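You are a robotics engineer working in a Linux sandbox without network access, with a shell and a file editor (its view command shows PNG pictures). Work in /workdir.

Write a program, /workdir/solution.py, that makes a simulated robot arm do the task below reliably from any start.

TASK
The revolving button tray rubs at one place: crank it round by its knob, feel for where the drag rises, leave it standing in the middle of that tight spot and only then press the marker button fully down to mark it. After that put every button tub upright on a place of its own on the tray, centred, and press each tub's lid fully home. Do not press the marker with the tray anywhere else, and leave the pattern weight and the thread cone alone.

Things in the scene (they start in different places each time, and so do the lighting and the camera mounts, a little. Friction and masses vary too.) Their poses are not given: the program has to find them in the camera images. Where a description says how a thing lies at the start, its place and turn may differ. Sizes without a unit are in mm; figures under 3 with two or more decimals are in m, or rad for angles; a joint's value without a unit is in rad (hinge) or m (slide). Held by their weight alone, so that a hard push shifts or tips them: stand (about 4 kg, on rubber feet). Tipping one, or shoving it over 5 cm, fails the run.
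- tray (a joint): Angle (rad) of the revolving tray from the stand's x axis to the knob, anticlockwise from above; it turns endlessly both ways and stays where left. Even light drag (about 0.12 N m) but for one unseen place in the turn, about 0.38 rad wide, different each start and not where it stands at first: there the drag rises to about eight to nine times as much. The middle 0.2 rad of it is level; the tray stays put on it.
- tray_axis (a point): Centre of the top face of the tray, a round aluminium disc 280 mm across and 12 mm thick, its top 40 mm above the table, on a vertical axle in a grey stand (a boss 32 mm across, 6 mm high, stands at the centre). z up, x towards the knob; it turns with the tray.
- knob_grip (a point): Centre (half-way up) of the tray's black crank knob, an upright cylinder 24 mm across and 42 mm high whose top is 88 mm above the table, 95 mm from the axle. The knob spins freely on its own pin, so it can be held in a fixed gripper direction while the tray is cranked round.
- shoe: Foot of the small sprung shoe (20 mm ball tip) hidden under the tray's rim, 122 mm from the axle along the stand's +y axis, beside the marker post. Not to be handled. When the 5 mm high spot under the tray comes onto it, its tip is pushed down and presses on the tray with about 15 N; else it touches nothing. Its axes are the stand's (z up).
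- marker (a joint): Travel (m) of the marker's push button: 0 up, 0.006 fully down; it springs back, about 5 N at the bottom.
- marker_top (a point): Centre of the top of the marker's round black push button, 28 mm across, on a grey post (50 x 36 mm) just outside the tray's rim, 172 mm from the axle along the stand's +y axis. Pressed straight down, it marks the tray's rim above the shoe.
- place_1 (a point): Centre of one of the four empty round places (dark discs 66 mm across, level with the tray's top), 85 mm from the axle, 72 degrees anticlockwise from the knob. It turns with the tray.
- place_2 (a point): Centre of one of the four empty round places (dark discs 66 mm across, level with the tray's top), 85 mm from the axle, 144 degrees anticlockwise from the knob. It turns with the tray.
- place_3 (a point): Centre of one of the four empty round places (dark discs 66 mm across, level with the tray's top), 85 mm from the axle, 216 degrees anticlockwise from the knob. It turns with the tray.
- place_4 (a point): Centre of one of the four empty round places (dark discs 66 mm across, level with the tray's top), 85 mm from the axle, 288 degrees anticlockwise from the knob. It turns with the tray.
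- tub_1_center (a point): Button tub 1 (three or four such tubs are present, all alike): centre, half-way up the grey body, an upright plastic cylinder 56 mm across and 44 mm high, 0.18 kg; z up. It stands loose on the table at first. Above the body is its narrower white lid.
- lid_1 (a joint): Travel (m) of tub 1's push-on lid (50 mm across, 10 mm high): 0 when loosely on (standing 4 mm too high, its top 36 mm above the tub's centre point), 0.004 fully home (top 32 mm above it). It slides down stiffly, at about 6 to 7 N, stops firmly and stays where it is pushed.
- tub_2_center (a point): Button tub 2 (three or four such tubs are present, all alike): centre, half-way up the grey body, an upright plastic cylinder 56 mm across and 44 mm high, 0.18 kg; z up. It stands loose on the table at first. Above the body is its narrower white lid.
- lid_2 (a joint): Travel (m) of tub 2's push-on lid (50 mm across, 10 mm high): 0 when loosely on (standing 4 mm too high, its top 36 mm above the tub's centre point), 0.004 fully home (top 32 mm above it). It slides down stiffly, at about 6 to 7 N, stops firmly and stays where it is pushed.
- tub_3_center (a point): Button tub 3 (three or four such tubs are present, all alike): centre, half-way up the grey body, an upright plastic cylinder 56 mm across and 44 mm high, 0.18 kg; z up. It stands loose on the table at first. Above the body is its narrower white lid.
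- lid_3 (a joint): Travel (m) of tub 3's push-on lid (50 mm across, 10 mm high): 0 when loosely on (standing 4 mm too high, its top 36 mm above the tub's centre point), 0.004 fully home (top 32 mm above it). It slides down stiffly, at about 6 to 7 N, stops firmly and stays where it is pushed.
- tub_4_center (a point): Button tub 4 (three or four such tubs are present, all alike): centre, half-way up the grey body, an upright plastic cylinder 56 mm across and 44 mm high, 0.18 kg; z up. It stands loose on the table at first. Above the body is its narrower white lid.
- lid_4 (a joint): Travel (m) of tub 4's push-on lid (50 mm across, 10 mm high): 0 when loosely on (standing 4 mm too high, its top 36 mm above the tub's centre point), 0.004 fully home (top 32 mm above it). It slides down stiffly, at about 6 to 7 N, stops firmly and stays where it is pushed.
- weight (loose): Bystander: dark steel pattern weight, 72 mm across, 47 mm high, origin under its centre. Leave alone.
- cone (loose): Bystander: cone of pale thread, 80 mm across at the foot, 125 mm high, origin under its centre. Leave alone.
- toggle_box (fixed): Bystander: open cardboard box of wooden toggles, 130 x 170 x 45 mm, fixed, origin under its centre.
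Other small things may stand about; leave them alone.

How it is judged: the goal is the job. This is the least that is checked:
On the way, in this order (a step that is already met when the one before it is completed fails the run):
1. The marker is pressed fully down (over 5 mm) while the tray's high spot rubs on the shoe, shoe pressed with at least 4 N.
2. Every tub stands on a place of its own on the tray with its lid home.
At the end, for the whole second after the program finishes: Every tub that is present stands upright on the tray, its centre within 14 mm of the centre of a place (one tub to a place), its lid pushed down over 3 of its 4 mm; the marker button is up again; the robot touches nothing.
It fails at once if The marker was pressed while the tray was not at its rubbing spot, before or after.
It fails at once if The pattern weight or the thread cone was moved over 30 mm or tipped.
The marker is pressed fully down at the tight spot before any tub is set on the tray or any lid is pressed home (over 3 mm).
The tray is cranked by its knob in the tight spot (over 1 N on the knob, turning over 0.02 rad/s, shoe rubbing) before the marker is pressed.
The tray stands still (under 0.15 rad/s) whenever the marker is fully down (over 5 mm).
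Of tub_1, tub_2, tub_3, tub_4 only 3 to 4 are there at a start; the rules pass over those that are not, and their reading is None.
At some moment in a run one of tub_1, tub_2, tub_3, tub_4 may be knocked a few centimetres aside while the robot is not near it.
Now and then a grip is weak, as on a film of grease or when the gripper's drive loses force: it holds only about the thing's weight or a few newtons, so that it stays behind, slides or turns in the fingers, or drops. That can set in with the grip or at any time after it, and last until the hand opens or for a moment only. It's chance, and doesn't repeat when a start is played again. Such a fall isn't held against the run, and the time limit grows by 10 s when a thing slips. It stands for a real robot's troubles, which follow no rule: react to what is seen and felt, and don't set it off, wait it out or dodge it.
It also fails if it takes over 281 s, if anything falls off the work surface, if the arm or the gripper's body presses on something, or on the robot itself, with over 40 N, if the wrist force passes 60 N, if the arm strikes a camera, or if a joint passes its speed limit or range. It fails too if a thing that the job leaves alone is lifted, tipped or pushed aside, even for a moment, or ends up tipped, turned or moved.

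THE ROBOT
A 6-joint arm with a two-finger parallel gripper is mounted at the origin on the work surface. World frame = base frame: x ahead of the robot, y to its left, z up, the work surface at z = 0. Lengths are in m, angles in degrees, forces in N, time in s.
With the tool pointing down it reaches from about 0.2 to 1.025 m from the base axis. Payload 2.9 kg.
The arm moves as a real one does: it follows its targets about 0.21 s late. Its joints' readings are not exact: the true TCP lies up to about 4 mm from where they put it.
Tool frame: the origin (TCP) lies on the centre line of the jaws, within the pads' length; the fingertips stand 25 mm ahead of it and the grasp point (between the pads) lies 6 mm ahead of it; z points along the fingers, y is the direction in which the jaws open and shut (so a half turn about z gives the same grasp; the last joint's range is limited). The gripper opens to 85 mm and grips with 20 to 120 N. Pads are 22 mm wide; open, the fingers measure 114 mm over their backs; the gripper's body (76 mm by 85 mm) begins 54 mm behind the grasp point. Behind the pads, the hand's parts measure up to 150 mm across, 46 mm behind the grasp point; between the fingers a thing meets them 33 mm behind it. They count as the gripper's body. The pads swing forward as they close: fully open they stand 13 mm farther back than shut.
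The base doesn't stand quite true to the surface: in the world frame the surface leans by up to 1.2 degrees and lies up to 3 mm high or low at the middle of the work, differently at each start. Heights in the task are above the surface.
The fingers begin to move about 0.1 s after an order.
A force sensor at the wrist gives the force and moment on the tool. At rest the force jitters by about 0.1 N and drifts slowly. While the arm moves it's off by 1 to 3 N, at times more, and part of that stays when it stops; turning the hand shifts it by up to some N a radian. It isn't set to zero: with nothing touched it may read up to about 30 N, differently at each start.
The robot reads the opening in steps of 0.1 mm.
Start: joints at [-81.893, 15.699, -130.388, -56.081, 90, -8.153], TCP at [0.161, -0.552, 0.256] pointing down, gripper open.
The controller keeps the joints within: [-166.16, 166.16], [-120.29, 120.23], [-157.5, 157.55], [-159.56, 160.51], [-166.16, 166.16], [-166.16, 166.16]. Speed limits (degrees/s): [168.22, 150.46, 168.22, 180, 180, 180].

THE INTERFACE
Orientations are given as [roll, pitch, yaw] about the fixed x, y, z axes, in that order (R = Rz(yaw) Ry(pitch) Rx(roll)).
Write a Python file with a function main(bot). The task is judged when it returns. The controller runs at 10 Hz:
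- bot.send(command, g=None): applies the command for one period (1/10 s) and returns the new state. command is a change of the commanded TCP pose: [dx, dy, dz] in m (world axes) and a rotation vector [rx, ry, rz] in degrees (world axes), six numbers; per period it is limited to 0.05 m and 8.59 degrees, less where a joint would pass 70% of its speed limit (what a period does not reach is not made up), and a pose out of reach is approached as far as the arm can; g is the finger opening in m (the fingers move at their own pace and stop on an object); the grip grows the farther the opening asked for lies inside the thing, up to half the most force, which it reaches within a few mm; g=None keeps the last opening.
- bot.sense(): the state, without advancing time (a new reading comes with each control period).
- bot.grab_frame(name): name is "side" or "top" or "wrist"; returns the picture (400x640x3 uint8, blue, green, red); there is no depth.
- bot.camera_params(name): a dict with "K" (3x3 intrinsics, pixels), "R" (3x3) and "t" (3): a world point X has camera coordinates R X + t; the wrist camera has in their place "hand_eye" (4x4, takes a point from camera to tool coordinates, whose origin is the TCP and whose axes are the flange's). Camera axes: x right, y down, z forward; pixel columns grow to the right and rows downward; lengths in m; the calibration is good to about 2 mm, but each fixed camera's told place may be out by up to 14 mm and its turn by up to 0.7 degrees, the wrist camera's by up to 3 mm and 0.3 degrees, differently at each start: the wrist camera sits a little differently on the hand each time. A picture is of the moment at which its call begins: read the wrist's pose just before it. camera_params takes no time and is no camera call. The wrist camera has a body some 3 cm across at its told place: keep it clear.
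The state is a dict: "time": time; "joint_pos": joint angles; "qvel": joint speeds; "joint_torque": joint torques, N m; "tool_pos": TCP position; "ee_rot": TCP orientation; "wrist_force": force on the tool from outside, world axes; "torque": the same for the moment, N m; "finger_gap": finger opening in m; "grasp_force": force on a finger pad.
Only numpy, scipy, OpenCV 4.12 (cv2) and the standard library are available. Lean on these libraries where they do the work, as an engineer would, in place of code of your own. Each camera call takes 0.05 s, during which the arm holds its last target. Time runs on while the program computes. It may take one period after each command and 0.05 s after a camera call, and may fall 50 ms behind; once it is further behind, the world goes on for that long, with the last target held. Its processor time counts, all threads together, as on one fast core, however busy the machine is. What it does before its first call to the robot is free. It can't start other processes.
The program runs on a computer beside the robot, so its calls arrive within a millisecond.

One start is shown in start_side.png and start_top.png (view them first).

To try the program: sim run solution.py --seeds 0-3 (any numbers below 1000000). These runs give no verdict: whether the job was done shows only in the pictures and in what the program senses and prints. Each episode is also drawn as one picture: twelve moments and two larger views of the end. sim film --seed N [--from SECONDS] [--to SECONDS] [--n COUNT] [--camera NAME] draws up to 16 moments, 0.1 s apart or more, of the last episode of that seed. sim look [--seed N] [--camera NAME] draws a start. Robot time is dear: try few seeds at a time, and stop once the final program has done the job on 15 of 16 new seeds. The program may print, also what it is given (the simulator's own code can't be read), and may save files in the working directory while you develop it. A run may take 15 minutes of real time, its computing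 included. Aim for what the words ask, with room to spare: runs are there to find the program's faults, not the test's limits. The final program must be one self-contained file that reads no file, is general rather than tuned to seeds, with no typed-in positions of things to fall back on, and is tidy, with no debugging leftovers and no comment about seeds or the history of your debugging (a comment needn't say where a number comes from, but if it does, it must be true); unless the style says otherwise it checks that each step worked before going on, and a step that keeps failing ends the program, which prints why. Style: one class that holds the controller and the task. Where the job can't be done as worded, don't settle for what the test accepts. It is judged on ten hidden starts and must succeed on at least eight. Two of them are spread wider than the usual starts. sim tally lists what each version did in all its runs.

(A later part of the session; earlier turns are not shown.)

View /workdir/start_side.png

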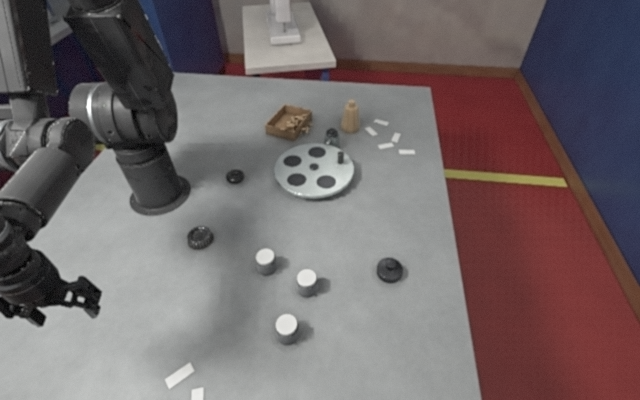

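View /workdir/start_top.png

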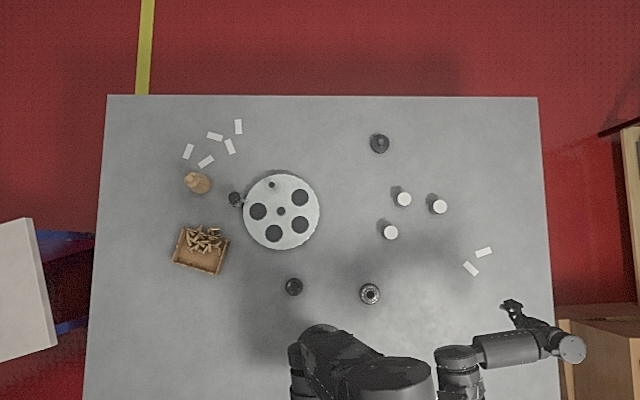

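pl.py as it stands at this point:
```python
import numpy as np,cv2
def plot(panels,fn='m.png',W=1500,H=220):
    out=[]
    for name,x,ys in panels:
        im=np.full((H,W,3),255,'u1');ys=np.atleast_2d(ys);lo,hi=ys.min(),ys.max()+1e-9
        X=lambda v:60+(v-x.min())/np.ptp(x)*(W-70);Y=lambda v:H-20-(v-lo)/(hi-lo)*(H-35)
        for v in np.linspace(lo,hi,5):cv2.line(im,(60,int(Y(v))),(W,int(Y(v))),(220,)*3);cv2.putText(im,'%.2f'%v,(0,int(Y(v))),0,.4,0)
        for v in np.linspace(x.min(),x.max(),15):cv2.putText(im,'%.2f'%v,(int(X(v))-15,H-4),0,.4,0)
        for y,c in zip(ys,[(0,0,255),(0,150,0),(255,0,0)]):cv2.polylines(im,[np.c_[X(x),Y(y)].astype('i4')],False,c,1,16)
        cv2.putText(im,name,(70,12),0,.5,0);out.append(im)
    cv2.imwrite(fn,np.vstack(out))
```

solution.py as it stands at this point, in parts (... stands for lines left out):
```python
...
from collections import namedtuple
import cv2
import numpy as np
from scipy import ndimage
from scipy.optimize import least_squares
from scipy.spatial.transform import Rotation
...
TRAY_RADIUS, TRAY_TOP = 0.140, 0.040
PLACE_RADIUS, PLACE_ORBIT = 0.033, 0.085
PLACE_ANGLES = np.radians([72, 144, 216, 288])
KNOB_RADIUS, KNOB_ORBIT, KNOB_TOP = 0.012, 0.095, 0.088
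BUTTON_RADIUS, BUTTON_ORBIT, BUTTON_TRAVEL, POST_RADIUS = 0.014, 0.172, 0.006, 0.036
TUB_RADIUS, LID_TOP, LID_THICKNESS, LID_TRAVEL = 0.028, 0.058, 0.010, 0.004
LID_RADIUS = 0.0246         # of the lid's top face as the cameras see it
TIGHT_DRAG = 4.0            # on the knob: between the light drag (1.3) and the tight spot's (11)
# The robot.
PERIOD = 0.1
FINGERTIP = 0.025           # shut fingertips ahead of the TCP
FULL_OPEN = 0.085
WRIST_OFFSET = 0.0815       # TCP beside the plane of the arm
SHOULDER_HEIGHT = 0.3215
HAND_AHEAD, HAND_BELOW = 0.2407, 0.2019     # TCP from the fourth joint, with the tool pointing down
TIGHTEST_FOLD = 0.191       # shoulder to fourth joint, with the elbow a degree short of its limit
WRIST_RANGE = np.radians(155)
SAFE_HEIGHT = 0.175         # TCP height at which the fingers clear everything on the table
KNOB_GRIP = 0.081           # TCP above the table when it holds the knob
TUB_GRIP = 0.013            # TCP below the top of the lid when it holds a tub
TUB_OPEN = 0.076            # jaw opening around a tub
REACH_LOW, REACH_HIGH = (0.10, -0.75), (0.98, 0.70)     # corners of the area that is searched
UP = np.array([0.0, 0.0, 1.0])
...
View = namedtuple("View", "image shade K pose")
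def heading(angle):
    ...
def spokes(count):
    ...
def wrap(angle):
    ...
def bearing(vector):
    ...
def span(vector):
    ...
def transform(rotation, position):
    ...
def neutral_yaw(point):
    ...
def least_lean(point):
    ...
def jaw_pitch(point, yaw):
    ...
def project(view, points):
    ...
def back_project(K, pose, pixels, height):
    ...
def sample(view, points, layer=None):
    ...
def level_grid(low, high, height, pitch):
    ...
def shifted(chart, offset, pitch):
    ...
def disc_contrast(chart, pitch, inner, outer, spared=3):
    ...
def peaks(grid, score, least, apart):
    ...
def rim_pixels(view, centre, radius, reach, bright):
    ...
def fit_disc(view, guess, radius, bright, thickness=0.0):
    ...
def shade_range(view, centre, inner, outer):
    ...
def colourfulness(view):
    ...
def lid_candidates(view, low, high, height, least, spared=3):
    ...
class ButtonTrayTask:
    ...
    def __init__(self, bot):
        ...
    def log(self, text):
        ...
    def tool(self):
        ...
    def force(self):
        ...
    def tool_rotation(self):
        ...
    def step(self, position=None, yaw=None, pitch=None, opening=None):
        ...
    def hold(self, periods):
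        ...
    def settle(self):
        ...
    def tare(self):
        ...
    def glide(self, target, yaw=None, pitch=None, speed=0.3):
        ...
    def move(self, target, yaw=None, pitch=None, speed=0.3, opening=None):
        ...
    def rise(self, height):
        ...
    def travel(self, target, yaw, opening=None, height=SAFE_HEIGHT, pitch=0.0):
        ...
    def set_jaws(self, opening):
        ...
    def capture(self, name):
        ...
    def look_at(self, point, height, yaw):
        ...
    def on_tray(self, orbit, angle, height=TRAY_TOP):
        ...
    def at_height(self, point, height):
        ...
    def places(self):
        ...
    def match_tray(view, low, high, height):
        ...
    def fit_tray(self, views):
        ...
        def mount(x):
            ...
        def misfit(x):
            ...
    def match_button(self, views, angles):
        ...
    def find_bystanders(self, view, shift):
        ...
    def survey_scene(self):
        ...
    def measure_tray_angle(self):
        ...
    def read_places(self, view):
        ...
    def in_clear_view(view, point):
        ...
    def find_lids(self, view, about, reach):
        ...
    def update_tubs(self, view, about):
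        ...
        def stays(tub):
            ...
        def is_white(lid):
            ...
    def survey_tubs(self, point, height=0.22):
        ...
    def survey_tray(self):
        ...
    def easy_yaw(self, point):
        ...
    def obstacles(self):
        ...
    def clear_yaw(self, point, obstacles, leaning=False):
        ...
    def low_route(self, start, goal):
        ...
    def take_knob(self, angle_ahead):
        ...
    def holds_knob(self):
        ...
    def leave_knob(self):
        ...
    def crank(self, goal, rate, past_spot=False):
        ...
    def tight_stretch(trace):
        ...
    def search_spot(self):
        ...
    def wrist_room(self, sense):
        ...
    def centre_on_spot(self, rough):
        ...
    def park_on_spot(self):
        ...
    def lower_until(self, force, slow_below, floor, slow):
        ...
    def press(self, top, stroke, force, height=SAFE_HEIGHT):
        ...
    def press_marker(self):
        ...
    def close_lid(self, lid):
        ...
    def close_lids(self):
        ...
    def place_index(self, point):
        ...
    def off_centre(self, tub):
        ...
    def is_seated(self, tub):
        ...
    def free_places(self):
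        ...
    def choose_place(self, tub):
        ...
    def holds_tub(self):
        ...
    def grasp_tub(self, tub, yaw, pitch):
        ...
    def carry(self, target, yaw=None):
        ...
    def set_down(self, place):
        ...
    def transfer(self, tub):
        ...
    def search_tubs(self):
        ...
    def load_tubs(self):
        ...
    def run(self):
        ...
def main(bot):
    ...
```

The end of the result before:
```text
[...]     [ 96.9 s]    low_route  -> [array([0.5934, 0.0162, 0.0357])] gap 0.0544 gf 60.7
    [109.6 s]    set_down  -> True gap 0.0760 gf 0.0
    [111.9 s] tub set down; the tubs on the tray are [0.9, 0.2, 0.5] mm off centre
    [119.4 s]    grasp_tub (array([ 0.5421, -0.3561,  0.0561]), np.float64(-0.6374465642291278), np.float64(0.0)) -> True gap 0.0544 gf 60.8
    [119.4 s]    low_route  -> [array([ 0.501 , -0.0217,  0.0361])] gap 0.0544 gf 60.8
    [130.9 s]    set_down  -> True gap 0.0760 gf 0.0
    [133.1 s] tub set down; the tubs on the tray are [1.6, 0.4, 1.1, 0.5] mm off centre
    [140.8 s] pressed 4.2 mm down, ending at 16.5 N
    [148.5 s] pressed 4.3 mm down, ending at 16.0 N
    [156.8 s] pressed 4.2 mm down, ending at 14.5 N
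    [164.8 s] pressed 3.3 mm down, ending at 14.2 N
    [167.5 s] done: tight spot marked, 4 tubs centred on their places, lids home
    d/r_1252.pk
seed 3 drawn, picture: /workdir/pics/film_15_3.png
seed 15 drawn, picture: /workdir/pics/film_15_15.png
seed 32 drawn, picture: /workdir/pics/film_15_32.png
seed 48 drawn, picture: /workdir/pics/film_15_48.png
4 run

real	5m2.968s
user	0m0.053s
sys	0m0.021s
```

View /workdir/pics/film_15_48.png

```bash
cd /workdir; python3 -c "
from pl import *;import pickle
L,c,_=pickle.load(open('d/r_1252.pk','rb'));L=L[(L[:,0]>134)&(L[:,0]<166)];M=pickle.load(open('d/r_18742.pk','rb'))[0];M=M[(M[:,0]>154)&(M[:,0]<194)]
plot([('F',L[:,0],L[:,7:10].T),('z',L[:,0],np.minimum(L[:,[6,3]].T*1e3,126)),('F',M[:,0],M[:,7:10].T),('z',M[:,0],np.minimum(M[:,[6,3]].T*1e3,126))],H=270)"
cat > inj.py <<'E'

def inject(plan):
    C=ButtonTrayTask;st=C.step;ca=C.carry;S={'on':False,'n':0}
    def carry(s,*a,**k):
        S['on']=True
        try:return ca(s,*a,**k)
        finally:S['on']=False
    def step(s,position=None,yaw=None,pitch=None,opening=None):
        if S['n']:
            S['n']-=1
            if not S['n']:opening=.04
        elif S['on'] and plan and s.holds_tub() and s.tool[2]>plan[0][1] and plan[0][0]-.03<span(s.tool-s.axis)<plan[0][0]:
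            S['n']=plan[0][2];opening=plan.pop(0)[3];s.log(f'INJECT {span(s.tool-s.axis):.3f}')
        st(s,position,yaw,pitch,opening)
    C.step,C.carry=step,carry
E
(sed 's/^TIGHTEST_FOLD = 0.191/TIGHTEST_FOLD = 0.231/' solution.py; cat dbg_tail.py) > ta.py
(cat solution.py inj.py; echo "inject([(.27,.1,3,.06),(.12,.1,3,.06),(.06,.1,1,.057)])"; cat dbg_tail.py) > tb.py
(cat solution.py inj.py; echo "inject([(.19,.1,3,.06),(.205,.1,3,.06),(.175,.1,3,.06)])"; cat dbg_tail.py) > tc.py
sim run ta.py --seeds 53 > a.txt & sim run tb.py --seeds 13 > b.txt & sim run tc.py --seeds 27 > c.txt; wait; cat a.txt b.txt c.txt | grep -v -E 'low_route|set_down'
```

View /workdir/m.png

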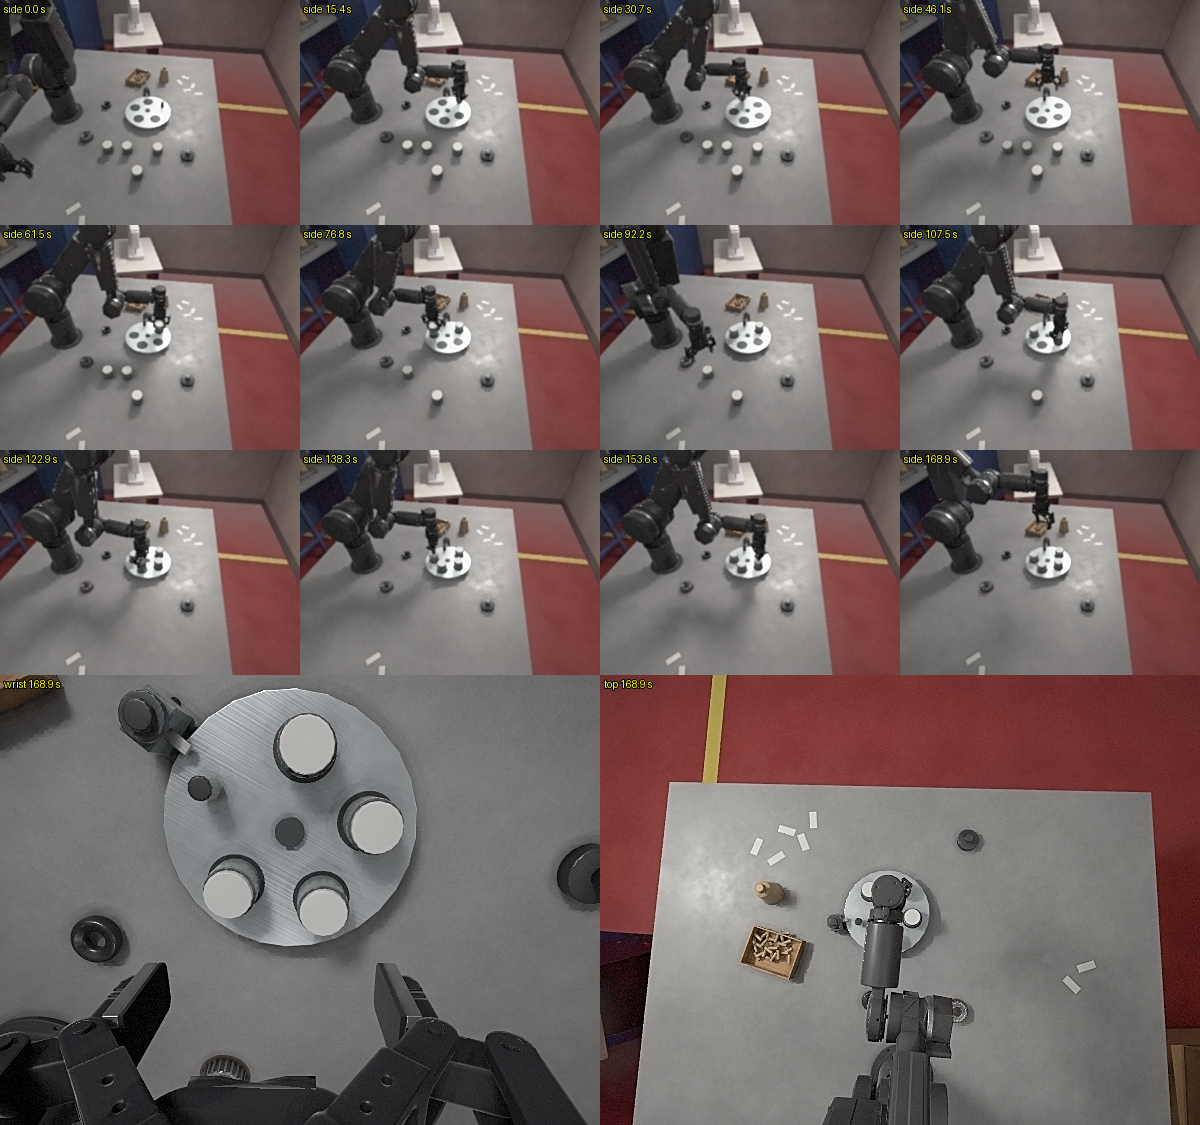

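```text
seed 53: ran (184.64 s, 0.84 s of it while the program computed)
  peaks (forces smoothed over 0.04 s; joint_speed as a share of its limit): {'wrist_N': 27.92, 'joint_speed': 0.44}
  printed:
    [ 10.3 s] tray at [0.51   0.0914 0.0405] (misfit 0.18 mm), marker at [0.4405 0.2486 0.0864] (contrast 0.085), 4 tubs
    [ 16.1 s]    take_knob  -> True gap 0.0239 gf 2.2
    [ 24.0 s]    search_spot  -> None gap 0.0239 gf 4.0
    [ 35.9 s]    take_knob  -> True gap 0.0241 gf 1.3
    [ 38.0 s]    search_spot  -> 2.9117949312078863 gap 0.0241 gf 1.4
    [ 43.0 s] drag of 8.8 N from 2.800 to 3.107 rad
    [ 47.8 s] drag of 8.4 N from 2.780 to 3.067 rad
    [ 53.6 s] tight spot's middle at 2.939 rad, tray left at 2.937 rad
    [ 61.9 s] pressed 6.3 mm down, ending at 14.3 N
    [ 69.9 s]    grasp_tub (array([ 0.6206, -0.1122,  0.0576]), np.float64(-0.3782834985183888), np.float64(0.0)) -> True gap 0.0543 gf 60.8
    [ 82.9 s] tub set down; the tubs on the tray are [1.0] mm off centre
    [ 90.8 s]    grasp_tub (array([ 0.4232, -0.1348,  0.0601]), np.float64(-0.4929493210330225), np.float64(0.15742854718853305)) -> True gap 0.0544 gf 59.2
    [105.2 s] tub set down; the tubs on the tray are [0.4, 1.0] mm off centre
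    [112.3 s]    grasp_tub (array([ 0.557 , -0.2226,  0.0587]), np.float64(-0.516522055156968), np.float64(0.05059621577758744)) -> True gap 0.0544 gf 60.3
    [126.3 s] tub set down; the tubs on the tray are [0.4, 1.4, 0.8] mm off centre
    [134.1 s]    grasp_tub (array([ 0.4184, -0.3396,  0.0606]), np.float64(-0.13556113814339776), np.float64(0.0)) -> True gap 0.0544 gf 60.2
    [149.7 s] tub set down; the tubs on the tray are [0.9, 1.7, 0.9, 0.6] mm off centre
    [157.0 s] pressed 4.1 mm down, ending at 16.3 N
    [164.8 s] pressed 3.4 mm down, ending at 14.1 N
    [173.2 s] pressed 4.3 mm down, ending at 13.4 N
    [180.8 s] pressed 3.5 mm down, ending at 14.1 N
    [183.2 s] done: tight spot marked, 4 tubs centred on their places, lids home
    d/r_14631.pk
seed 53 drawn, picture: /workdir/pics/film_16_53.png
1 run
seed 13: ran (204.18 s, 1.28 s of it while the program computed)
  peaks (forces smoothed over 0.04 s; joint_speed as a share of its limit): {'wrist_N': 34.19, 'joint_speed': 0.44}
  printed:
    [  9.1 s] tray at [0.54   0.1123 0.0418] (misfit 0.15 mm), marker at [0.5719 0.281  0.0911] (contrast 0.086), 3 tubs
    [ 15.8 s]    take_knob  -> True gap 0.0239 gf 1.9
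    [ 22.4 s]    search_spot  -> 1.2210073609069707 gap 0.0239 gf 2.0
    [ 27.7 s] drag of 8.7 N from 1.110 to 1.410 rad
    [ 32.5 s] drag of 9.2 N from 1.064 to 1.373 rad
    [ 38.2 s] tight spot's middle at 1.239 rad, tray left at 1.231 rad
    [ 50.3 s] pressed 6.3 mm down, ending at 11.3 N
    [ 59.2 s]    grasp_tub (array([ 0.5004, -0.1765,  0.0582]), np.float64(1.2519432623357487), np.float64(-0.0)) -> True gap 0.0542 gf 60.0
    [ 60.4 s] INJECT 0.267
    [ 60.9 s] the tub has slid in the fingers
    [ 62.9 s] the tub is not in the hand as it should be; looking for it
    [ 76.3 s]    grasp_tub (array([ 0.5718, -0.2861,  0.0566]), np.float64(-0.2427453650442029), np.float64(0.0)) -> True gap 0.0542 gf 60.1
    [ 79.1 s] INJECT 0.113
    [ 79.6 s] the tub has slid in the fingers
    [ 80.3 s] the tub is not in the hand as it should be; looking for it
    [ 90.1 s]    grasp_tub (array([0.632 , 0.0701, 0.0985]), np.float64(-0.22756892039094134), np.float64(0.0)) -> True gap 0.0542 gf 60.3
    [ 99.3 s] tub set down; the tubs on the tray are [4.5] mm off centre
    [107.2 s]    grasp_tub (array([ 0.5322, -0.4231,  0.0561]), np.float64(-0.2334006551608896), np.float64(0.0)) -> True gap 0.0542 gf 59.8
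    [121.3 s] tub set down; the tubs on the tray are [1.8, 4.5] mm off centre
    [147.1 s] pressed 4.1 mm down, ending at 14.4 N
    [156.8 s] pressed 0.3 mm down, ending at 15.0 N
    [165.8 s] pressed 0.4 mm down, ending at 18.8 N
    [202.4 s] stopped: only 2 of 3 tubs are seen standing on their places
    d/r_25689.pk
seed 13 drawn, picture: /workdir/pics/film_18_13.png
1 run
seed 27: ran (187.09 s, 1.69 s of it while the program computed)
  peaks (forces smoothed over 0.04 s; joint_speed as a share of its limit): {'wrist_N': 26.63, 'joint_speed': 0.45}
  printed:
    [  9.4 s] tray at [0.5749 0.1531 0.0426] (misfit 0.17 mm), marker at [0.5951 0.3231 0.0925] (contrast 0.094), 3 tubs
    [ 14.6 s]    take_knob  -> True gap 0.0239 gf 3.3
    [ 19.5 s]    search_spot  -> 1.8793140315198333 gap 0.0239 gf 11.0
    [ 24.8 s] drag of 9.5 N from 1.768 to 2.075 rad
    [ 29.6 s] drag of 8.3 N from 1.739 to 2.035 rad
    [ 35.1 s] tight spot's middle at 1.904 rad, tray left at 1.948 rad
    [ 44.8 s] pressed 6.6 mm down, ending at 11.7 N
    [ 54.2 s]    grasp_tub (array([ 0.4881, -0.2127,  0.0536]), np.float64(1.4599533622193666), np.float64(-0.0)) -> True gap 0.0544 gf 59.9
    [ 56.4 s] INJECT 0.184
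    [ 56.9 s] the tub has slid in the fingers
    [ 57.8 s] the tub is not in the hand as it should be; looking for it
    [ 72.1 s]    grasp_tub (array([ 0.4153, -0.3003,  0.0513]), np.float64(-0.01782583939421667), np.float64(0.0)) -> True gap 0.0544 gf 59.6
    [ 74.9 s] INJECT 0.194
    [ 75.4 s] the tub has slid in the fingers
    [ 76.4 s] the tub is not in the hand as it should be; looking for it
    [ 90.6 s]    grasp_tub (array([ 0.5321, -0.4355,  0.0509]), np.float64(1.2198712312552984), np.float64(-0.0)) -> True gap 0.0544 gf 59.5
    [ 94.2 s] INJECT 0.167
    [ 94.7 s] the tub has slid in the fingers
    [ 95.6 s] the tub is not in the hand as it should be; looking for it
    [185.4 s] stopped: only 0 of 3 tubs are seen standing on their places
    d/r_613.pk
seed 27 drawn, picture: /workdir/pics/film_17_27.png
1 run
```

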